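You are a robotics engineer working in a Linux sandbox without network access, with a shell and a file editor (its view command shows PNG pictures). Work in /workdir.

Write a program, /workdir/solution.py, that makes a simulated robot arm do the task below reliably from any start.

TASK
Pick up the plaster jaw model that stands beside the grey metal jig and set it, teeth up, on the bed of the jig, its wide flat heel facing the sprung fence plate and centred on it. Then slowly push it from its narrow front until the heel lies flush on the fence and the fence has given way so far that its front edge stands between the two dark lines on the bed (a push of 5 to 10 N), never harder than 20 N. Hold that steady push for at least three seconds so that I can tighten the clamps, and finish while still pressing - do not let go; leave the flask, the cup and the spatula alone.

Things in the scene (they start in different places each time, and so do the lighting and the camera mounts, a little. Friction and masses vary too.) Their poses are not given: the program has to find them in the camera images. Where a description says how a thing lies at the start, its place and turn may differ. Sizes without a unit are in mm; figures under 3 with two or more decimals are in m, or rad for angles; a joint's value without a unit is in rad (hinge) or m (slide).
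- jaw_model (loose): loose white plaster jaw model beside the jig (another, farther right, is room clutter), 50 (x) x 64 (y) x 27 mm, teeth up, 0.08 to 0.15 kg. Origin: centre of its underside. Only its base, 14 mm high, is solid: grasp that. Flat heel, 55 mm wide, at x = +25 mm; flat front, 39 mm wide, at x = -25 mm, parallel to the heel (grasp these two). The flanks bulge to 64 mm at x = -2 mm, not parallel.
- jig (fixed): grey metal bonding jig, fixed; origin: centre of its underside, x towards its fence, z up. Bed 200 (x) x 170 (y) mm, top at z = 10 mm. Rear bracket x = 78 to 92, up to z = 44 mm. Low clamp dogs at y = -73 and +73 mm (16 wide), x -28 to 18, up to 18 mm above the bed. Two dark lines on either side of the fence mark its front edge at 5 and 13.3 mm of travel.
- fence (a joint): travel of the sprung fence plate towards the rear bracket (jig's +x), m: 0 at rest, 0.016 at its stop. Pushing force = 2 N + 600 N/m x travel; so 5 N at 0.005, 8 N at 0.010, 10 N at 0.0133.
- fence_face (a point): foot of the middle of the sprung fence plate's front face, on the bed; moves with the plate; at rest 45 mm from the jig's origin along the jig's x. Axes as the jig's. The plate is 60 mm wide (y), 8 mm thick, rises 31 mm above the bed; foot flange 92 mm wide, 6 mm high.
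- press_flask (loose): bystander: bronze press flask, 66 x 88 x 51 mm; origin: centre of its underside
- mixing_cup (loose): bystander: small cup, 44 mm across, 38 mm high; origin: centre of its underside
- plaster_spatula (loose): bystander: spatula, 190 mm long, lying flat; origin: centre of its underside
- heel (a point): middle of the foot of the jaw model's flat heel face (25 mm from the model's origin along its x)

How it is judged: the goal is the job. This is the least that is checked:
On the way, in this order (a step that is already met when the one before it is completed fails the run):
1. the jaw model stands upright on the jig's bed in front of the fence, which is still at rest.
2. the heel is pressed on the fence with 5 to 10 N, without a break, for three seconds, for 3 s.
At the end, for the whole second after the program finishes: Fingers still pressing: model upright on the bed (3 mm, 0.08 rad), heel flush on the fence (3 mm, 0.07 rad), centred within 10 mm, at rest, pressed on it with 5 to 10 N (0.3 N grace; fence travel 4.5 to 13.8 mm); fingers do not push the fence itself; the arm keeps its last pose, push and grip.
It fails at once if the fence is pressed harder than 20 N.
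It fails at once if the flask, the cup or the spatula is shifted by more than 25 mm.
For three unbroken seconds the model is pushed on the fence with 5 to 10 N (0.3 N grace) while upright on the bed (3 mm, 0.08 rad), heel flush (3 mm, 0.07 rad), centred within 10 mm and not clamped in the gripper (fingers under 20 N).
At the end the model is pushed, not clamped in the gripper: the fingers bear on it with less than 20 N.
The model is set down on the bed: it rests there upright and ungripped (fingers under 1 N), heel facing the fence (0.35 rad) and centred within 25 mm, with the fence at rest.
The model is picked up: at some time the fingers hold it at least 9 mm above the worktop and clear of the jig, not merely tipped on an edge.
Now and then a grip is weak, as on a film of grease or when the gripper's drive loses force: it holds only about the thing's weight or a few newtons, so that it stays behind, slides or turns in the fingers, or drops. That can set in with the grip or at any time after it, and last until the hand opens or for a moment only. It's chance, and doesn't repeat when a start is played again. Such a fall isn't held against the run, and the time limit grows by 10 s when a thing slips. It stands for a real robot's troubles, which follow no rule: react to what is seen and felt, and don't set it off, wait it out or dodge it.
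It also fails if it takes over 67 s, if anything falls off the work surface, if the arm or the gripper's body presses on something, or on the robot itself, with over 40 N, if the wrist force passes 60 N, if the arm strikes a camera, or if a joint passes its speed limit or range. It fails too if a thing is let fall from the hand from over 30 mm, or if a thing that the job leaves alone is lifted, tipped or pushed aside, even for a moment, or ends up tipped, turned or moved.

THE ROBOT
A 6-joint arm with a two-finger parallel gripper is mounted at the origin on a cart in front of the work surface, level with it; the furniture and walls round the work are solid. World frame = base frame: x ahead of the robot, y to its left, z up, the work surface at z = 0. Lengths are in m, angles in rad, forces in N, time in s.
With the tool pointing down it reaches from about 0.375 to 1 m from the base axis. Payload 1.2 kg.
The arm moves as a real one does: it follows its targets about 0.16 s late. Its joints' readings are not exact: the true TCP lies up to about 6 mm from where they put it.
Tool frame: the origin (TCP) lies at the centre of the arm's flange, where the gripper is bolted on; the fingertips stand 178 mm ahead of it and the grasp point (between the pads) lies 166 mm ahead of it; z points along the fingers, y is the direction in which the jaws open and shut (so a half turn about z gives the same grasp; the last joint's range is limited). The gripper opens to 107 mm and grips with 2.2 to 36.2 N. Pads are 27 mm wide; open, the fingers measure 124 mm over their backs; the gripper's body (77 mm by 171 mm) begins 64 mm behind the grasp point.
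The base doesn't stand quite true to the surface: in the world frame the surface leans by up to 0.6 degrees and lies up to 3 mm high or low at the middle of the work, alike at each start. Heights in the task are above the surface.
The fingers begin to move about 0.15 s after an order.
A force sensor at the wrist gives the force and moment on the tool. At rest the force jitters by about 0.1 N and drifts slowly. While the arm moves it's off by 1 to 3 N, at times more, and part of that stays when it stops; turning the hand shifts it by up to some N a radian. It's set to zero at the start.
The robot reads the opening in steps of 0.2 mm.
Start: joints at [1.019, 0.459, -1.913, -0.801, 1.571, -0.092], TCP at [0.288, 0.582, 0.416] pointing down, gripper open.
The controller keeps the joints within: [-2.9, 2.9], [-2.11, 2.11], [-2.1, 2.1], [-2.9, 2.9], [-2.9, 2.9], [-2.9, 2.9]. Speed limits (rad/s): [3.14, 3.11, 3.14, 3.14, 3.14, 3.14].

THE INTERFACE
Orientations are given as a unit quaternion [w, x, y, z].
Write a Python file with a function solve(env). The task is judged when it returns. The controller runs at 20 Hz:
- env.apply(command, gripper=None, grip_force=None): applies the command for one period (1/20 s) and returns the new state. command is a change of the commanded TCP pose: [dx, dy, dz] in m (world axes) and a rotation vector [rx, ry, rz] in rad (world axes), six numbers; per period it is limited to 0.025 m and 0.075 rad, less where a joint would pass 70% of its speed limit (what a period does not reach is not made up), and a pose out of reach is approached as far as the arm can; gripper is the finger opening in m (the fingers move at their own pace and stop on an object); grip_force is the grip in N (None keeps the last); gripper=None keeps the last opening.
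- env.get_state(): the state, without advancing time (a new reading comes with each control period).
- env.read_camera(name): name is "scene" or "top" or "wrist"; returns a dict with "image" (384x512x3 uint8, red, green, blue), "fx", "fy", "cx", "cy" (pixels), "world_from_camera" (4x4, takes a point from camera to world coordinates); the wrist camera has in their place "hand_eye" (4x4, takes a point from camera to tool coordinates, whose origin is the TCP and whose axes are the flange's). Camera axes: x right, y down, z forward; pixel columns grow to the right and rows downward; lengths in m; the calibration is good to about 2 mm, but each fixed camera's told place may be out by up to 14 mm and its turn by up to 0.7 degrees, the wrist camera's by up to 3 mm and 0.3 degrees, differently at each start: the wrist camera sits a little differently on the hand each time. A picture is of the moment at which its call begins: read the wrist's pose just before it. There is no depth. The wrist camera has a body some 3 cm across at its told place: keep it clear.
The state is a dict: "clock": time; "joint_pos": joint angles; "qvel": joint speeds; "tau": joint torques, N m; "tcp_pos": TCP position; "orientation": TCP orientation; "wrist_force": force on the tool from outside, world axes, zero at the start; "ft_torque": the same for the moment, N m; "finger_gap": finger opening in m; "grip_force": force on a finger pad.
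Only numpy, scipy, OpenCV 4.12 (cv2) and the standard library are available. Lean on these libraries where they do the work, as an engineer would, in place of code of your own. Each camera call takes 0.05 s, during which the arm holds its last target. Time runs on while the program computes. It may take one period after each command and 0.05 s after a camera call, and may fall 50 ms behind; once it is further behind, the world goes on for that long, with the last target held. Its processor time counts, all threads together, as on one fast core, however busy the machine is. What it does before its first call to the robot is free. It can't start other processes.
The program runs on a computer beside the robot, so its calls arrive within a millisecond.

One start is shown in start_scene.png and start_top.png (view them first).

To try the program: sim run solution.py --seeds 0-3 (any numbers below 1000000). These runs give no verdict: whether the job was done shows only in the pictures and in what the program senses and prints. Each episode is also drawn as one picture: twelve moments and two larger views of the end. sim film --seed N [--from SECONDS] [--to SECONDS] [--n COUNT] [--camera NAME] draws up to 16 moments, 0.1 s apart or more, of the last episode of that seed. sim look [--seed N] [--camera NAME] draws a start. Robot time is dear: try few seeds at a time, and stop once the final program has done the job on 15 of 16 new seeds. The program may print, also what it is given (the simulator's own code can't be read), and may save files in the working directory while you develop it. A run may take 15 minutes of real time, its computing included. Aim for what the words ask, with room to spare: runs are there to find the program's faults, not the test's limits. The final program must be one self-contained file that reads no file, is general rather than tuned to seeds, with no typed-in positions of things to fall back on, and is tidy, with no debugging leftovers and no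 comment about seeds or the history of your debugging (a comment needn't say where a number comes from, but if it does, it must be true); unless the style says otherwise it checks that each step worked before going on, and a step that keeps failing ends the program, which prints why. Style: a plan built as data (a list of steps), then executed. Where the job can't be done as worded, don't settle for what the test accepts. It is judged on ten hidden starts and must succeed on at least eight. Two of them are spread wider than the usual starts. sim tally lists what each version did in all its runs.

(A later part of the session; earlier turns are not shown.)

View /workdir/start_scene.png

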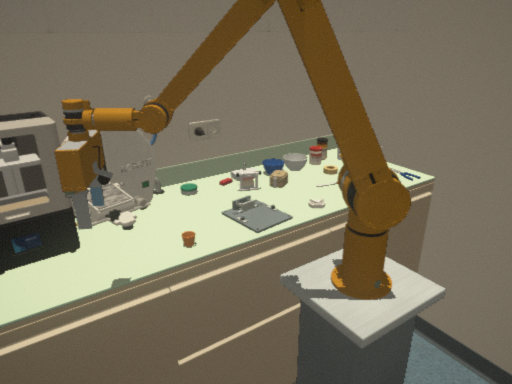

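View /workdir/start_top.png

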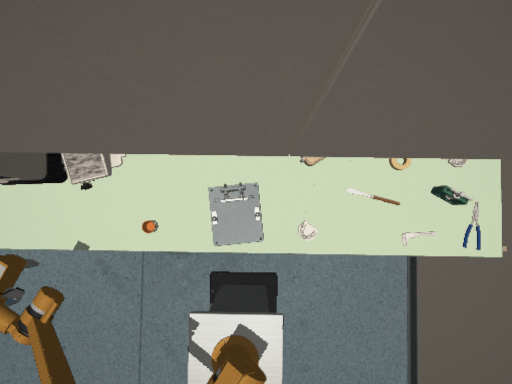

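```bash
cd /workdir; cat > solution.py <<'E'
"""Set the plaster jaw model on the bonding jig and hold it against the sprung fence.

The jig and the model are found by matching their edges in wrist-camera pictures,
heights are found by touch, and the push is set by the fence's travel as seen against
the bed, with the wrist force as a guard and a cross-check. PLAN lists the steps.
Lengths are in m, angles in rad, forces in N, unless a name or comment says mm.
"""
from collections import Counter, namedtuple

import cv2
import numpy as np
from scipy.ndimage import map_coordinates
from scipy.optimize import minimize
from scipy.spatial.transform import Rotation, Slerp

MM = 1e-3
UP = np.array([0.0, 0.0, 1.0])

# Arm and gripper
PERIOD = 0.05
SHOULDER_HEIGHT, SIDE_OFFSET, FLANGE_OFFSET = 0.26358, 0.05996, 0.04019
LINKS = np.array([0.5184, 0.37915, 0.15379])
TOOL_MOUNT = Rotation.from_euler("XZ", [np.pi / 2, np.pi / 2])
JOINT_LIMITS = np.array([2.9, 2.11, 2.1, 2.9, 2.9, 2.9]) - 0.05
FINGERTIP, FINGER_THICKNESS, PAD_WIDTH = 0.178, 0.0085, 0.027
WIDE_OPEN, GRASP_OPENING, RELEASE_OPENING = 0.107, 0.068, 0.062
CARRY_GRIP, PUSH_GRIP = 25.0, 8.0

# Model and jig
MODEL_LENGTH = 0.050
BED_HEIGHT, BED_HALF_SIZE = 0.010, np.array([0.100, 0.085])
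FENCE_REST_X = 0.045
FENCE_PRELOAD, FENCE_RATE = 2.0, 600.0
MARKS = (0.005, 0.0133)

# The job
SURVEY_POINTS = [(0.57, 0.06), (0.56, -0.23), (0.54, -0.08), (0.50, -0.34), (0.53, 0.19)]
SURVEY_HEIGHT, HOVER_HEIGHT = 0.23, 0.065  # of the fingertips
TIP_CLEARANCE, CARRY_HEIGHT = 0.0025, 0.026
SET_DOWN_X = -0.005  # leaves room for a finger between the heel and the fence
LANE_X = -0.074      # where the model passes in front of the clamp dogs
TARGET_TRAVEL = np.mean(MARKS)
FORCE_GUARD = 13.0
HOLD_TIME = 4.0
MAX_TRIES = 4


class StepFailed(Exception):
    """A step's check did not pass; the message says why."""


def require(condition, reason):
    if not condition:
        raise StepFailed(reason)


def wrap(angle):
    return (angle + np.pi) % (2 * np.pi) - np.pi


def ease(count):
    """Fractions from 0 (left out) to 1 that start and stop gently."""
    u = np.arange(1, count + 1) / count
    return u * u * (3 - 2 * u)


class Pose(namedtuple("Pose", "x y z yaw")):
    """Place and turn of something that stands upright."""

    @property
    def origin(self):
        return np.array(self[:3])

    @property
    def axes(self):
        c, s = np.cos(self.yaw), np.sin(self.yaw)
        return np.array([[c, -s, 0], [s, c, 0], [0, 0, 1]])

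    def to_world(self, points):
        return np.asarray(points) @ self.axes.T + self.origin

    def to_local(self, points):
        return (np.asarray(points) - self.origin) @ self.axes


# ---------------------------------------------------------------------------- shapes

def edge(corners, z, spacing, closed=False, wall=False):
    """Samples of a level polyline given in mm. Rows: point, direction, wall flag.

    An edge at the foot of a wall runs anticlockwise and shows only from outside.
    """
    corners = np.array([*corners, corners[0]] if closed else corners, float)
    rows = []
    for a, b in zip(corners, corners[1:]):
        length = np.linalg.norm(b - a)
        count = max(1, round(length / spacing))
        for u in (np.arange(count) + 0.5) / count:
            rows.append([*(a + u * (b - a)) * MM, z * MM, *(b - a) / length, 0, wall])
    return np.array(rows)


def box(x0, x1, y0, y1):
    return [(x0, y0), (x1, y0), (x1, y1), (x0, y1)]


def ellipse(x, y, a, b, start=0.0, stop=2 * np.pi, count=9):
    t = np.linspace(start, stop, count)
    return np.c_[x + a * np.cos(t), y + b * np.sin(t)]


def jaw_edges():
    base = [(25, -27.5), (25, 27.5), (-2, 32), (-25, 19.5), (-25, -19.5), (-2, -32)]
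    gum = [ellipse(17.4, 0, a, b, np.pi / 2, 1.5 * np.pi, 41) for a, b in ((42, 27.8), (31, 16.2))]
    return np.vstack([edge(0.985 * np.array(base), 14, 2, closed=True),
                      edge(base, 0, 3, closed=True, wall=True),
                      *(edge(arch, 14, 2) for arch in gum)])


def jig_edges():
    parts = [edge(box(-100, 100, -85, 85), 9.5, 5, closed=True)]
    for side in (-1, 1):
        parts.append(edge(box(-28, 18, 65 * side, 81 * side), 16, 6, closed=True))
        parts += [edge(ellipse(x, 76 * side, 4, 4), 10.5, 4) for x in (-91, 91)]
        parts += [edge([(x, 49 * side), (x, 67 * side)], 10, 1.5) for x in (50, 58.3)]
    return np.vstack(parts)


def fence_edges():
    flanges = [edge([(45, 32 * side), (45, 46 * side), (53, 46 * side), (53, 32 * side)], 16, 1)
               for side in (-1, 1)]
    return np.vstack([*flanges, edge(box(45, 53, -30, 30), 41, 2, closed=True)])


# height: of the plane searched; cell, turns: the search grid; good: least score trusted
Shape = namedtuple("Shape", "edges height cell turns good")
JAW = Shape(jaw_edges(), 0.014, 0.0015, 45, 0.25)
JIG = Shape(jig_edges(), BED_HEIGHT, 0.003, 120, 0.25)
FENCE = Shape(fence_edges(), None, None, None, 0.25)


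# ---------------------------------------------------------------------------- vision

def edge_field(image, valid):
    """Per pixel, the edge normal as a doubled-angle vector, of length near 1 on any clear edge.

    Faint colour edges thus count as much as the hard edges of shadows.
    """
    level = cv2.GaussianBlur(np.log(image.astype(np.float32) + 20), (0, 0), 0.7)
    gx = cv2.Sobel(level, cv2.CV_32F, 1, 0, scale=1 / 8)
    gy = cv2.Sobel(level, cv2.CV_32F, 0, 1, scale=1 / 8)
    xx, yy, xy = (cv2.transform(product, np.ones((1, 3))) for product in (gx * gx, gy * gy, gx * gy))
    strength = xx + yy
    weight = valid / (np.sqrt(strength + 0.01 ** 2) * (np.sqrt(strength) + 0.025))
    return np.dstack([(xx - yy) * weight, 2 * xy * weight]).astype(np.float32)


def doubled_normal(direction):
    dx, dy = direction.T
    return np.c_[dy * dy - dx * dx, -2 * dx * dy] / (dx * dx + dy * dy)[:, None]


class View:
    """One wrist-camera picture with the camera's pose."""

    def __init__(self, shot, state):
        self.image = shot["image"]
        self.focal = np.array([shot["fx"], shot["fy"]])
        self.centre = np.array([shot["cx"], shot["cy"]])
        tcp, hand = state["tcp_pos"], hand_rotation(state)
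        self.eye = tcp + hand.apply(shot["hand_eye"][:3, 3])
        self.axes = hand.as_matrix() @ shot["hand_eye"][:3, :3]
        self.valid = self.clear_of_hand(tcp, hand, state["finger_gap"] / 2)
        field = edge_field(self.image, self.valid)
        self.coarse, self.fine = (cv2.GaussianBlur(field, (0, 0), blur) for blur in (2.0, 0.8))

    def project(self, points):
        p = (points - self.eye) @ self.axes
        return p[..., :2] / p[..., 2:] * self.focal + self.centre

    def clear_of_hand(self, tcp, hand, half_gap):
        valid = np.ones(self.image.shape[:2], np.uint8)
        blocks = [((-0.022, 0.022), (-0.11, 0.11), (0.06, 0.094))]
        blocks += [((-0.017, 0.017), (side * (half_gap - 0.004), side * (half_gap + 0.016)), (0.09, 0.18))
                   for side in (-1, 1)]
        for block in blocks:
            corners = np.stack(np.meshgrid(*block), -1).reshape(-1, 3)
            pixels = self.project(tcp + hand.apply(corners)).astype(np.int32)
            cv2.fillConvexPoly(valid, cv2.convexHull(pixels), 0)
        return valid

    def score(self, edges, pose, field):
        """How well the picture shows these edges at this pose: 0 by chance, 1 at best."""
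        points, along = pose.to_world(edges[:, :3]), edges[:, 3:6] @ pose.axes.T
        sight = self.eye - points
        facing = (along[:, 1] * sight[:, 0] - along[:, 0] * sight[:, 1]) / sight[:, 2]
        weight = np.where(edges[:, 6] > 0, np.clip(facing / 0.2, 0, 1), 1)
        pixels = self.project(points)
        normal = doubled_normal(self.project(points + MM * along) - pixels)
        seen = np.stack([map_coordinates(field[..., k], pixels.T[::-1], order=1) for k in (0, 1)], -1)
        return np.average((seen * normal).sum(1), weights=weight)

    def refine(self, shape, pose, free_height=False):
        """The best-fitting pose near the given one, and its score."""
        unit = np.diag([MM, MM, 2 * MM, MM / np.abs(shape.edges[:, :2]).max()])
        unit = unit if free_height else unit[[0, 1, 3]]
        for field, reach in ((self.coarse, 2.0), (self.fine, 0.6)):
            fit = minimize(lambda step: -self.score(shape.edges, Pose(*(pose + step @ unit)), field),
                           np.zeros(len(unit)), method="Nelder-Mead",
                           options=dict(initial_simplex=reach * np.eye(len(unit) + 1, len(unit), -1),
                                        xatol=reach / 10, fatol=1e-3, maxfev=150))
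            pose = Pose(*(pose + fit.x @ unit))
        return pose, -fit.fun

    def search(self, shape, centre, half_size, count):
        """Likely poses in a square around centre, by template matching in a plan view."""
        margin = int(np.linalg.norm(shape.edges[:, :2], axis=1).max() / shape.cell) + 2
        cells = int(half_size / shape.cell)
        ticks = np.arange(-cells - margin, cells + margin + 1) * shape.cell
        x, y = np.meshgrid(centre[0] + ticks, centre[1] + ticks)
        pixels = self.project(np.dstack([x, y, np.full_like(x, centre[2] + shape.height)])).astype(np.float32)
        footprint = shape.cell * self.focal[0] / (self.eye[2] - centre[2])
        plan = cv2.remap(cv2.GaussianBlur(self.image, (0, 0), 0.3 * footprint), pixels, None,
                         cv2.INTER_LINEAR, borderMode=cv2.BORDER_REPLICATE)
        field = edge_field(plan, cv2.remap(self.valid, pixels, None, cv2.INTER_NEAREST))

        edges, found = shape.edges[shape.edges[:, 6] == 0], []
        for yaw in np.linspace(-np.pi, np.pi, shape.turns, endpoint=False):
            axes = Pose(0, 0, 0, yaw).axes
            column, row, _ = np.rint(edges[:, :3] @ axes.T / shape.cell + margin).astype(int).T
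            template = np.zeros((2 * margin + 1, 2 * margin + 1, 2), np.float32)
            np.add.at(template, (row, column), doubled_normal((edges[:, 3:6] @ axes.T)[:, :2]))
            _, peak, _, at = cv2.minMaxLoc(cv2.matchTemplate(field, template, cv2.TM_CCORR))
            found.append((peak, Pose(*(centre[:2] + (np.array(at) - cells) * shape.cell), centre[2], yaw)))

        distinct = []
        for _, pose in sorted(found, reverse=True):
            if all(np.linalg.norm(pose.origin - other.origin) > 0.01 or abs(wrap(pose.yaw - other.yaw)) > 0.3
                   for other in distinct):
                distinct.append(pose)
        return distinct[:count]

    def find(self, shape, centre, half_size, free_height=False):
        """The best pose of the shape in a square around centre, and its score."""
        fits = [self.refine(shape, pose, free_height) for pose in self.search(shape, centre, half_size, 3)]
        return max(fits, key=lambda fit: fit[1])

    def fence_travel(self, jig):
        """How far the fence has given way, and the score of that reading."""
        travels = np.arange(-2, 18, 0.2) * MM
        scores = [self.score(FENCE.edges, Pose(*jig.to_world([t, 0, 0]), jig.yaw), self.fine) for t in travels]
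        return travels[np.argmax(scores)], max(scores)


# ---------------------------------------------------------------------------- arm

def hand_rotation(state):
    return Rotation.from_quat(state["orientation"], scalar_first=True)


def forward_kinematics(q):
    """Fingertip position and hand rotation for the joint angles q."""
    pitch = np.cumsum([q[1], -q[2], q[3]])
    base = Rotation.from_euler("z", q[0])
    hand = base * Rotation.from_euler("YZY", [pitch[2], q[4], -q[5]]) * TOOL_MOUNT
    wrist = base.apply([LINKS @ np.sin(pitch), SIDE_OFFSET, SHOULDER_HEIGHT + LINKS @ np.cos(pitch)])
    return wrist + hand.apply(UP) * (FLANGE_OFFSET + FINGERTIP), hand


def folded_joints(tip, hand):
    """Joint angles with the last link folded back towards the base; None if out of range."""
    wrist = tip - hand.apply(UP) * (FLANGE_OFFSET + FINGERTIP)
    radius = np.hypot(*wrist[:2])
    q1 = np.arctan2(wrist[1], wrist[0]) - np.arcsin(SIDE_OFFSET / radius)
    pitch, roll, spin = (Rotation.from_euler("z", -q1) * hand * TOOL_MOUNT.inv()).as_euler("YZY")
    pitch, roll, spin = pitch + np.pi, -roll, spin + np.pi
    out = np.sqrt(radius ** 2 - SIDE_OFFSET ** 2) - LINKS[2] * np.sin(pitch)
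    rise = wrist[2] - SHOULDER_HEIGHT - LINKS[2] * np.cos(pitch)
    cos_elbow = (out ** 2 + rise ** 2 - LINKS[0] ** 2 - LINKS[1] ** 2) / (2 * LINKS[0] * LINKS[1])
    if abs(cos_elbow) > 0.94:
        return None
    elbow = np.arccos(cos_elbow)
    q2 = np.arctan2(out, rise) - np.arctan2(LINKS[1] * np.sin(elbow), LINKS[0] + LINKS[1] * cos_elbow)
    q = np.array([q1, q2, -elbow, wrap(pitch - q2 - elbow), roll, wrap(-spin)])
    return q if np.all(np.abs(q) < JOINT_LIMITS) else None


def hand_for(tip, heading):
    """Hand rotation with the jaws along heading: straight down, or leaning just enough to reach tip."""
    lean_axis = np.cross(tip, UP) / np.hypot(*tip[:2])
    for lean in np.arange(0, 0.4, 0.01):
        for turn in (np.pi / 2, -np.pi / 2):
            hand = Rotation.from_rotvec(lean * lean_axis) * Rotation.from_euler("ZX", [heading + turn, np.pi])
            if folded_joints(tip, hand) is not None:
                return hand
    raise StepFailed(f"the point {np.round(tip, 3)} is out of reach")


class Arm:
    """Commands the arm by its fingertip position and hand rotation."""

    def __init__(self, env):
        self.env = env
        self.state = env.get_state()
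        self.tip, self.hand = self.measured_tip(), hand_rotation(self.state)
        self.watch = None  # called after every period; may raise StepFailed

    def measured_tip(self):
        return self.state["tcp_pos"] + hand_rotation(self.state).apply(UP) * FINGERTIP

    def command(self, tip, hand, **gripper):
        shift = tip - self.tip - (hand.apply(UP) - self.hand.apply(UP)) * FINGERTIP
        self.state = self.env.apply(np.r_[shift, (hand * self.hand.inv()).as_rotvec()], **gripper)
        self.tip, self.hand = np.array(tip), hand
        if self.watch:
            self.watch()

    def wait(self, seconds):
        """Holds still and returns the mean wrist force."""
        forces = []
        for _ in range(round(seconds / PERIOD)):
            self.command(self.tip, self.hand)
            forces.append(self.state["wrist_force"])
        return np.mean(forces, axis=0)

    def set_gripper(self, opening, force=None):
        self.command(self.tip, self.hand, gripper=opening, grip_force=force)

    def await_fingers(self):
        """Waits until the fingers have stopped and returns their gap."""
        self.wait(0.25)
        for _ in range(20):
            before = self.state["finger_gap"]
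            self.wait(0.1)
            if abs(self.state["finger_gap"] - before) < 0.3 * MM:
                break
        return self.state["finger_gap"]

    def move(self, tip, hand=None, speed=0.25):
        """Straight fingertip move at the given mean speed."""
        start, hand = self.tip, self.hand if hand is None else hand
        seconds = max(np.linalg.norm(tip - start) / speed, (hand * self.hand.inv()).magnitude() / 0.8, 0.4)
        turn = Slerp([0, 1], Rotation.concatenate([self.hand, hand]))
        for u in ease(int(seconds / PERIOD)):
            self.command(start + u * (tip - start), turn(u))

    def settle(self):
        """Waits for the arm to stop in free air and makes up what the controller did not reach."""
        tip, hand = self.tip, self.hand
        for _ in range(3):
            self.wait(0.35)
            if (np.linalg.norm(self.measured_tip() - tip) < 2.5 * MM
                    and (hand_rotation(self.state) * hand.inv()).magnitude() < 0.01):
                return
            self.wait(0.2)
            self.tip, self.hand = self.measured_tip(), hand_rotation(self.state)
            self.move(tip, hand, speed=0.1)
        raise StepFailed("the arm does not reach its target")

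    def fold_wrist(self, tip, hand):
        """Swings the last link under to face the base, without which the near bench is out of reach.

        Joint 4 slows while joint 5 passes through its singular zero.
        """
        start, goal = self.state["joint_pos"], folded_joints(tip, hand)
        for u in ease(84):
            q = start + u * (goal - start)
            q[3] += (goal[3] - start[3]) * 0.8 * np.sin(2 * np.pi * u) / (2 * np.pi)
            self.command(*forward_kinematics(q))

    def creep(self, direction, distance, speed, limit, zero):
        """Moves slowly until the force against the motion reaches limit; says whether it did."""
        count = max(1, round(distance / (speed * PERIOD)))
        for _ in range(count):
            self.command(self.tip + direction * distance / count, self.hand)
            if (zero - self.state["wrist_force"]) @ direction > limit:
                return True
        return False

    def touch_down(self, distance):
        """Lowers the hand until it bears on something, and returns that fingertip height."""
        self.wait(0.25)
        require(self.creep(-UP, distance, 0.010, 3.5, self.wait(0.1)), "nothing was felt under the hand")
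        return self.measured_tip()[2]

    def look(self):
        state = self.env.get_state()
        return View(self.env.read_camera("wrist"), state)


# ---------------------------------------------------------------------------- the job

class Job:
    """The steps of the plan and what they have learnt about the scene."""

    def __init__(self, env):
        self.arm = Arm(env)
        self.jig = self.model = None
        self.model_guess = None  # where to look for the model first
        self.surveys = 0
        self.grasp_height = None
        self.push_axis = self.force_zero = None

    # Helpers

    def hover(self, point, heading, height=HOVER_HEIGHT):
        """Rises clear of everything, goes over point and takes a picture there."""
        arm = self.arm
        safe = (self.jig.z if self.jig else 0) + HOVER_HEIGHT
        if arm.tip[2] < safe - 0.01:
            lifted = np.array([*arm.tip[:2], safe])
            jaws = arm.hand.apply([0, 1, 0])
            arm.move(lifted, hand_for(lifted, np.arctan2(jaws[1], jaws[0])), speed=0.09)
        tip = point + height * UP
        if np.linalg.norm(tip - arm.tip) > 3 * MM:
            arm.move(tip, hand_for(tip, heading))
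        arm.settle()
        return arm.look()

    def survey(self, shape, first):
        """Looks over the bench from one point after another until the shape is seen."""
        for x, y in SURVEY_POINTS[first:] + SURVEY_POINTS[:first]:
            point = np.array([x, y, self.jig.z if self.jig else 0])
            pose, score = self.hover(point, 0, SURVEY_HEIGHT).find(shape, point, 0.22)
            if score > shape.good:
                return pose
        raise StepFailed("it is nowhere to be seen on the bench")

    def over_bed(self, point, margin=0.0):
        return np.all(np.abs(self.jig.to_local(point)[:2]) < BED_HALF_SIZE + margin)

    def resting(self, point):
        """The point on the worktop or the bed under the given one."""
        return np.array([*point[:2], self.jig.z + BED_HEIGHT * self.over_bed(point)])

    def model_on_jig(self):
        """The model's x, y and turn in the jig's frame."""
        return *self.jig.to_local(self.model.origin)[:2], wrap(self.model.yaw - self.jig.yaw)

    def sight_jig(self, view):
        jig, score = view.refine(JIG, self.jig, free_height=True)
        require(score > JIG.good, "the jig is not where it was seen")
        self.jig = jig

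    def sight_fence(self, view):
        travel, score = view.fence_travel(self.jig)
        require(score > FENCE.good, "the fence cannot be made out")
        return travel

    def descend(self, point, hand, overhang):
        """Comes down on the surface at point and returns the fingertip height at contact.

        overhang is how far the hand or its load extends sideways, and so dips when the hand leans.
        """
        dip = overhang * np.hypot(*hand.apply(UP)[:2])
        self.arm.move(point + (0.009 + dip) * UP, hand, speed=0.07)
        return self.arm.touch_down(0.022), dip

    def check_held(self):
        if abs(self.arm.state["finger_gap"] - MODEL_LENGTH) > 0.005:
            self.model_guess = self.arm.measured_tip()
            raise StepFailed("the model has slipped from the fingers")

    def push_force(self, seconds):
        return (self.force_zero - self.arm.wait(seconds)) @ self.push_axis

    # Steps

    def fold_wrist(self):
        tip = np.array([*SURVEY_POINTS[0], SURVEY_HEIGHT])
        self.arm.fold_wrist(tip, hand_for(tip, 0))
        require(self.arm.state["joint_pos"][4] < -1, "the wrist did not fold over")

    def locate_jig(self):
        self.jig = None
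        rough = self.survey(JIG, 0)
        view = self.hover(rough.origin, rough.yaw, 0.10)
        jig, score = view.find(JIG, rough.origin, 0.02, free_height=True)
        require(score > JIG.good, "the jig does not show from close by")
        self.jig = jig

    def locate_model(self):
        guess, self.model_guess = self.model_guess, None
        heading = self.model.yaw if self.model else self.jig.yaw
        self.arm.set_gripper(WIDE_OPEN if guess is None else GRASP_OPENING)
        if guess is None:
            self.surveys += 1
            rough = self.survey(JAW, self.surveys % len(SURVEY_POINTS))
            guess, heading = rough.origin, rough.yaw
        for _ in range(3):
            guess = self.resting(guess)
            view = self.hover(guess, heading)
            model, score = view.find(JAW, guess, 0.05)
            require(score > JAW.good, "the model does not show upright from close by")
            self.model = model
            if (np.linalg.norm(self.resting(model.origin) - guess) < 0.008
                    and abs(wrap(model.yaw - heading)) < 0.3):
                return
            guess, heading = model.origin, model.yaw
        raise StepFailed("the sightings of the model disagree")

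    def grasp_model(self):
        arm, model = self.arm, self.model
        self.model_guess = model.origin
        arm.set_gripper(GRASP_OPENING)
        hand = hand_for(model.origin, model.yaw)
        arm.move(model.origin + 0.035 * UP, hand, speed=0.08)
        arm.await_fingers()
        reach = GRASP_OPENING / 2 + FINGER_THICKNESS
        corners = model.to_world(np.c_[box(-reach, reach, -PAD_WIDTH / 2, PAD_WIDTH / 2), np.zeros(4)])
        floor = max(self.resting(corner)[2] for corner in corners)
        contact, dip = self.descend(np.array([model.x, model.y, floor]), hand, reach)
        require(contact < floor + dip + 0.007, "a finger came down on top of something")
        arm.move(np.array([model.x, model.y, contact + TIP_CLEARANCE]))
        arm.set_gripper(0.0, CARRY_GRIP)
        gap = arm.await_fingers()
        require(abs(gap - MODEL_LENGTH) < 0.003, f"the fingers closed to {gap / MM:.1f} mm")
        self.grasp_height = arm.tip[2] - model.z

    def carry_model(self):
        """Carries the model low, and round the clamp dogs, so that a slip leaves it upright."""
        arm, jig = self.arm, self.jig
        x, y, _ = self.model_on_jig()
        route = [(SET_DOWN_X, 0)]
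        if abs(y) > 0.02:
            route.insert(0, (LANE_X, np.clip(y, -0.02, 0.02)))
        if abs(y) > 0.13 or (abs(y) > 0.02 and x > LANE_X + 0.01):
            route.insert(0, (LANE_X, np.clip(y, -0.13, 0.13)))
        height = CARRY_HEIGHT + self.grasp_height
        arm.watch = self.check_held
        lifted = np.array([*arm.tip[:2], jig.z + height])
        arm.move(lifted, hand_for(lifted, self.model.yaw), speed=0.05)
        arm.wait(0.2)
        for waypoint in route:
            tip = jig.to_world([*waypoint, height])
            arm.move(tip, hand_for(tip, jig.yaw), speed=0.12)

    def set_model_down(self):
        arm, jig = self.arm, self.jig
        spot = jig.to_world([SET_DOWN_X, 0, BED_HEIGHT])
        self.model, self.model_guess = Pose(*spot, jig.yaw), spot
        arm.watch = self.check_held
        self.descend(spot + self.grasp_height * UP, hand_for(spot, jig.yaw), MODEL_LENGTH / 2)
        arm.watch = None
        arm.move(arm.tip + MM * UP)
        arm.set_gripper(RELEASE_OPENING)
        require(arm.await_fingers() > MODEL_LENGTH + 0.006, "the fingers did not open")

    def check_seating(self):
        view = self.hover(self.model.origin, self.jig.yaw, 0.05)
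        self.sight_jig(view)
        model, score = view.find(JAW, self.resting(self.model.origin), 0.025)
        require(score > JAW.good, "the model is not upright on the bed")
        self.model, self.model_guess = model, model.origin
        x, y, turn = self.model_on_jig()
        require(abs(x - SET_DOWN_X) < 0.015 and abs(y) < 0.004 and abs(turn) < 0.12,
                f"the model stands {y / MM:.1f} mm off centre at x = {x / MM:.0f} mm, turned {turn:.2f} rad")
        require(self.sight_fence(view) < 0.002, "the fence is not at rest")

    def get_behind_model(self):
        arm, jig = self.arm, self.jig
        x, y, _ = self.model_on_jig()
        self.push_axis = jig.axes[:, 0]
        start = jig.to_world([x - MODEL_LENGTH / 2 - FINGER_THICKNESS - 0.009, y, BED_HEIGHT])
        hand = hand_for(jig.to_world([0, y, BED_HEIGHT]), jig.yaw)
        arm.set_gripper(0.0, PUSH_GRIP)
        arm.move(start + 0.04 * UP, hand, speed=0.08)
        require(arm.await_fingers() < 0.003, "the fingers did not shut")
        contact, dip = self.descend(start, hand, PAD_WIDTH / 2)
        require(contact < start[2] + dip + 0.007, "the fingers came down on the model")
        arm.move(np.array([*start[:2], contact + TIP_CLEARANCE + MM]))
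        arm.wait(0.3)
        self.force_zero = arm.wait(0.2)

    def push_to_fence(self):
        arm = self.arm
        flush_x = FENCE_REST_X - MODEL_LENGTH - FINGER_THICKNESS
        free_run = flush_x - self.jig.to_local(arm.tip)[0] - 0.004
        require(not arm.creep(self.push_axis, free_run, 0.012, 6.0, self.force_zero),
                "the model sticks on the bed")
        require(arm.creep(self.push_axis, 0.024, 0.004, FENCE_PRELOAD + FENCE_RATE * TARGET_TRAVEL,
                          self.force_zero), "the fence was not felt")

    def trim_push(self):
        """Brings the fence's front edge midway between the marks."""
        for _ in range(5):
            self.arm.wait(0.4)
            view = self.arm.look()
            self.sight_jig(view)
            error = TARGET_TRAVEL - self.sight_fence(view)
            if abs(error) < 0.8 * MM:
                return
            guarded = self.arm.creep(np.sign(error) * self.push_axis, min(abs(error), 3 * MM), 0.004,
                                     FORCE_GUARD, self.force_zero)
            require(not guarded, "the push grows too hard before the fence reaches the marks")
        raise StepFailed("the fence does not settle between the marks")

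    def hold_push(self):
        forces = [self.push_force(0.25) for _ in range(round(HOLD_TIME / 0.25))]
        require(np.ptp(forces) < 1.5 and 4 < min(forces) and max(forces) < FORCE_GUARD,
                f"the wrist felt {min(forces):.1f} to {max(forces):.1f} N")
        view = self.arm.look()
        self.sight_jig(view)
        travel = self.sight_fence(view)
        require(MARKS[0] + MM < travel < MARKS[1] - MM, f"the fence stands at {travel / MM:.1f} mm")
        flush = self.jig.to_world([FENCE_REST_X + travel - MODEL_LENGTH / 2, 0, BED_HEIGHT])
        self.model, score = view.find(JAW, flush, 0.012)
        x, y, turn = self.model_on_jig()
        heel_gap = FENCE_REST_X + travel - x - MODEL_LENGTH / 2
        report = f"heel gap {heel_gap / MM:.1f} mm, {y / MM:.1f} mm off centre, turned {turn:.3f} rad"
        require(score > JAW.good and abs(heel_gap) < 0.003 and abs(y) < 0.008 and abs(turn) < 0.07, report)
        print(f"Holding: fence at {travel / MM:.1f} mm ({FENCE_PRELOAD + FENCE_RATE * travel:.1f} N), "
              f"wrist {np.mean(forces):.1f} N, {report}")

    # Recoveries

    def open_hand(self):
        self.arm.set_gripper(GRASP_OPENING)
        self.arm.await_fingers()

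    def ease_off(self):
        """Lets the fence come back slowly, then draws the fingers away from the model."""
        arm = self.arm
        back = self.jig.to_local(arm.tip)[0] - (FENCE_REST_X - MODEL_LENGTH - FINGER_THICKNESS - 0.008)
        arm.move(arm.tip - max(back, 0.005) * self.push_axis, speed=0.015)
        self.model = Pose(*self.resting(arm.tip + 0.04 * self.push_axis), self.jig.yaw)


# When a step fails, its recovery (if any) is run and the plan resumes at retry_from.
Step = namedtuple("Step", "action retry_from recovery", defaults=(None, None))
PLAN = [
    Step(Job.fold_wrist),
    Step(Job.locate_jig, Job.locate_jig),
    Step(Job.locate_model, Job.locate_model),
    Step(Job.grasp_model, Job.locate_model, Job.open_hand),
    Step(Job.carry_model, Job.locate_model, Job.open_hand),
    Step(Job.set_model_down, Job.locate_model, Job.open_hand),
    Step(Job.check_seating, Job.locate_model),
    Step(Job.get_behind_model, Job.check_seating),
    Step(Job.push_to_fence, Job.check_seating, Job.ease_off),
    Step(Job.trim_push, Job.trim_push),
    Step(Job.hold_push, Job.trim_push),
]


def solve(env):
    job, failures, index = Job(env), Counter(), 0
    actions = [step.action for step in PLAN]
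    while index < len(PLAN):
        step = PLAN[index]
        try:
            step.action(job)
            index += 1
        except StepFailed as reason:
            job.arm.watch = None
            name = step.action.__name__
            failures[name] += 1
            print(f"{job.arm.state['clock']:.1f} s: {name} failed: {reason}")
            if step.retry_from is None or failures[name] >= MAX_TRIES:
                print(f"Giving up: {name} has failed {failures[name]} time(s).")
                return
            if step.recovery:
                step.recovery(job)
            index = actions.index(step.retry_from)
E
cat > tv.py <<'E'
import pickle,glob,time,cv2,numpy as np
from solution import *
cv2.setNumThreads(1)
def draw(im,v,sh,p,col):
    for u in v.project(p.to_world(sh.edges[sh.edges[:,6]==0][:,:3])): 
        if 0<=u[0]<511 and 0<=u[1]<383: im[int(round(u[1])),int(round(u[0]))]=col
if __name__=='__main__':
  out=[]
  for f in sorted(glob.glob('data/[ab]*.pkl')):
    d=[c for c in pickle.load(open(f,'rb')) if 'hand_eye' in c]
    for i,c in enumerate(d):
        t=time.time();v=View(c,c['state']);t1=time.time()
        ctr=np.r_[c['state']['tcp_pos'][:2],0]
        j,sj=v.find(JIG,ctr,.22,True);t2=time.time();m,sm=v.find(JAW,ctr,.22);t3=time.time()
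        al=[round(v.refine(JIG,p,True)[1],2) for p in v.search(JIG,ctr,.22,3)];am=[round(v.refine(JAW,p)[1],2) for p in v.search(JAW,ctr,.22,3)]
        print(f[5:],i,'jig',np.round(j,4),*al,'fence',np.round(v.fence_travel(j),4),'jaw',np.round(m,4),*am,'t %.2f %.2f %.2f'%(t1-t,t2-t1,t3-t2))
        im=cv2.convertScaleAbs(v.image[...,::-1],alpha=1.4);im[v.valid==0]//=2
        draw(im,v,JIG,j,(0,0,255));draw(im,v,JAW,m,(255,0,0))
        if 'b' in f[5] and i in(0,2,3,5): out.append(im)
  cv2.imwrite('m.png',np.vstack([np.hstack(out[i:i+4]) for i in range(0,12,4)]))
E
python3 tv.py
```

View /workdir/m.png

```text
a474526.pkl 0 jig [ 0.5409  0.1873 -0.0018 -0.1244] 0.47 0.35 0.19 fence [-0.0006  0.4422] jaw [ 0.5932  0.3181  0.     -1.4195] 0.3 0.24 0.26 t 0.05 1.38 1.16
a474526.pkl 1 jig [0.5388 0.0122 0.0053 3.0117] 0.2 0.19 0.14 fence [0.0142 0.0714] jaw [ 0.6942 -0.2706  0.     -0.2589] 0.31 0.31 0.32 t 0.03 1.11 1.36
a474526.pkl 2 jig [ 0.7284 -0.112  -0.0177 -3.1363] 0.19 0.19 0.18 fence [0.0036 0.3064] jaw [ 0.8189 -0.3082  0.     -0.0611] 0.34 0.33 0.34 t 0.03 0.95 1.54
a474526.pkl 3 jig [ 0.5411  0.1874 -0.0022 -0.1167] 0.33 0.19 0.2 fence [-0.0012  0.5664] jaw [ 0.8226  0.1148  0.     -0.0409] 0.32 0.31 0.32 t 0.03 1.41 1.14
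a478745.pkl 0 jig [ 5.818e-01  1.490e-02  5.000e-04 -6.610e-02] 0.63 0.49 0.32 fence [0.0006 0.5591] jaw [0.6514 0.0065 0.     1.3868] 0.3 0.25 0.27 t 0.03 0.81 1.35
a478745.pkl 1 jig [ 0.5799  0.0193  0.0014 -0.068 ] 0.62 0.5 0.33 fence [-4.000e-04  5.547e-01] jaw [ 0.6676 -0.3055  0.     -1.2543] 0.3 0.35 0.3 t 0.03 1.03 1.13
a478745.pkl 2 jig [ 0.5809  0.0199 -0.0009 -0.0667] 0.36 0.2 0.21 fence [2.000e-04 4.724e-01] jaw [ 0.5941 -0.2076  0.     -0.5543] 0.54 0.32 0.33 t 0.03 0.86 1.25
a478745.pkl 3 jig [ 0.5844  0.0157  0.0026 -0.0642] 0.37 0.26 0.2 fence [-0.0008  0.1425] jaw [ 0.662   0.0666  0.     -0.0271] 0.32 0.38 0.31 t 0.03 0.86 1.06
a487003.pkl 0 jig [ 0.6237  0.0877 -0.0024 -0.2376] 0.55 0.42 0.2 fence [-0.      0.4795] jaw [ 0.7179  0.3745  0.     -2.6172] 0.25 0.27 0.25 t 0.03 0.79 1.08
a487003.pkl 1 jig [ 0.6141  0.0408  0.0498 -1.8145] 0.33 0.19 0.18 fence [0.0158 0.3605] jaw [ 0.6783  0.0145  0.     -0.0752] 0.36 0.31 0.31 t 0.03 1.02 1.09
a487003.pkl 2 jig [ 0.7048 -0.2219  0.0066  2.8502] 0.16 0.13 0.14 fence [0.0076 0.0771] jaw [ 0.8088 -0.3147  0.     -1.1583] 0.3 0.3 0.31 t 0.03 1.05 1.08
a487003.pkl 3 jig [ 0.6247  0.0885 -0.0033 -0.2445] 0.32 0.25 0.32 fence [-0.0006  0.4255] jaw [0.8154 0.091  0.     1.169 ] 0.31 0.28 0.31 t 0.02 0.80 1.09
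a497712.pkl 0 jig [ 0.555   0.012  -0.0039 -0.2416] 0.53 0.4 0.2 fence [2.000e-04 5.089e-01] jaw [0.481  0.3197 0.     1.0924] 0.34 0.35 0.31 t 0.02 0.88 1.02
a497712.pkl 1 jig [ 0.5541  0.014   0.0011 -0.241 ] 0.49 0.36 0.49 fence [-0.0016  0.3691] jaw [ 0.4916 -0.2501  0.     -0.2113] 0.5 0.29 0.28 t 0.02 0.84 1.03
a497712.pkl 2 jig [ 0.554   0.0168 -0.0045 -0.2381] 0.37 0.28 0.3 fence [-0.0006  0.1667] jaw [ 0.8124 -0.3101  0.     -1.6344] 0.32 0.36 0.33 t 0.02 0.90 0.96
a497712.pkl 3 jig [ 0.555   0.0119 -0.0036 -0.2349] 0.16 0.24 0.14 fence [0.0006 0.0086] jaw [0.8195 0.1078 0.     0.5862] 0.25 0.33 0.33 t 0.03 0.86 1.09
b478745.pkl 0 jig [ 0.5848  0.0193  0.0052 -0.0615] 0.55 0.41 0.28 fence [-0.0008  0.5777] jaw [ 0.5129  0.0842  0.     -0.0944] 0.26 0.26 0.27 t 0.02 0.80 1.02
b478745.pkl 1 jig [ 0.5842  0.0187  0.0032 -0.0655] 0.57 0.28 0.12 fence [0.0006 0.5293] jaw [ 0.6618  0.0722  0.     -0.1269] 0.24 0.21 0.18 t 0.03 0.95 1.27
b478745.pkl 2 jig [ 0.5847  0.0189  0.0031 -0.0664] 0.48 0.29 0.27 fence [0.0008 0.5251] jaw [ 0.6625  0.0718  0.     -0.1147] 0.25 0.19 0.14 t 0.02 0.90 1.09
b478745.pkl 3 jig [ 5.827e-01  2.230e-02  5.000e-04 -6.610e-02] 0.16 0.29 0.19 fence [-0.002  0.   ] jaw [ 0.5976 -0.2055  0.     -0.5467] 0.55 0.55 0.26 t 0.03 1.22 1.33
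b478745.pkl 4 jig [ 0.5741 -0.1517  0.0088  3.0585] 0.15 0.14 0.15 fence [-0.0016  0.0109] jaw [ 0.5971 -0.2067  0.     -0.5604] 0.5 0.25 0.5 t 0.03 1.02 1.14
b478745.pkl 5 jig [ 0.6151 -0.3143  0.0021  1.1918] 0.08 0.08 0.08 fence [0.0096 0.0793] jaw [ 0.5978 -0.2068  0.     -0.5568] 0.48 0.2 0.12 t 0.03 0.99 1.11
b487003.pkl 0 jig [ 6.276e-01  8.970e-02 -1.000e-04 -2.367e-01] 0.54 0.46 0.32 fence [0.0006 0.568 ] jaw [0.7076 0.0583 0.     2.7333] 0.22 0.26 0.22 t 0.03 1.06 1.30
b487003.pkl 1 jig [ 6.273e-01  8.900e-02  5.000e-04 -2.396e-01] 0.55 0.4 0.55 fence [0.0006 0.5045] jaw [0.8165 0.1109 0.     0.2465] 0.27 0.28 0.28 t 0.03 1.06 1.09
b487003.pkl 2 jig [ 6.277e-01  8.910e-02  3.000e-04 -2.391e-01] 0.46 0.31 0.18 fence [0.0006 0.5597] jaw [ 0.7118  0.086   0.     -1.9826] 0.22 0.14 0.25 t 0.03 0.79 1.13
b487003.pkl 3 jig [ 0.5509 -0.2652 -0.027  -0.0191] 0.22 0.21 0.14 fence [0.0142 0.0434] jaw [ 0.4475 -0.1024  0.     -0.6545] 0.5 0.29 0.29 t 0.03 1.17 1.32
b487003.pkl 4 jig [ 0.2708 -0.0388  0.0032  1.5748] 0.12 0.09 0.09 fence [0.0024 0.0135] jaw [ 0.447  -0.103   0.     -0.6443] 0.56 0.26 0.3 t 0.03 1.18 1.38
b487003.pkl 5 jig [ 0.536  -0.1134  0.0048  2.4641] 0.09 0.05 0.06 fence [0.0064 0.0963] jaw [ 0.4473 -0.1032  0.     -0.6435] 0.54 0.29 0.23 t 0.03 1.13 1.33
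b497712.pkl 0 jig [ 0.5545  0.0156 -0.0023 -0.2391] 0.59 0.43 0.2 fence [0.001 0.466] jaw [0.3839 0.1195 0.     1.5712] 0.28 0.28 0.27 t 0.03 1.03 1.33
b497712.pkl 1 jig [ 0.5547  0.0167 -0.001  -0.2409] 0.52 0.38 0.52 fence [0.0006 0.4772] jaw [ 0.6401  0.0561  0.     -0.2733] 0.21 0.18 0.19 t 0.03 0.93 1.26
b497712.pkl 2 jig [ 0.5554  0.0168 -0.0013 -0.2409] 0.45 0.29 0.21 fence [0.0008 0.5249] jaw [ 0.6402  0.0562  0.     -0.2805] 0.21 0.14 0.21 t 0.03 0.96 1.21
b497712.pkl 3 jig [ 0.4373 -0.1431 -0.005  -1.5516] 0.22 0.23 0.18 fence [0.0152 0.0515] jaw [ 0.4913 -0.2479  0.     -0.1997] 0.55 0.55 0.55 t 0.03 0.93 0.98
b497712.pkl 4 jig [ 0.4356 -0.1673 -0.0096 -1.5553] 0.13 0.21 0.16 fence [0.0096 0.0547] jaw [ 0.4916 -0.2471  0.     -0.2096] 0.56 0.27 0.22 t 0.02 0.92 0.94
b497712.pkl 5 jig [ 0.486  -0.3377 -0.0052  1.4304] 0.07 0.06 0.06 fence [0.0158 0.0538] jaw [ 0.4924 -0.2472  0.     -0.1981] 0.55 0.55 0.55 t 0.03 0.88 1.12
b497712.pkl 6 jig [ 4.3410e-01 -2.5090e-01 -2.0000e-04  1.2772e+00] 0.06 0.04 0.04 fence [-0.0004  0.0595] jaw [ 0.4927 -0.2473  0.     -0.205 ] 0.53 0.53 0.07 t 0.03 0.88 1.17
b497712.pkl 7 jig [ 0.5634 -0.3203  0.0051 -3.1686] 0.05 0.03 0.05 fence [0.0166 0.0164] jaw [ 0.4927 -0.2473  0.     -0.212 ] 0.52 0.52 0.08 t 0.04 1.29 1.40
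```

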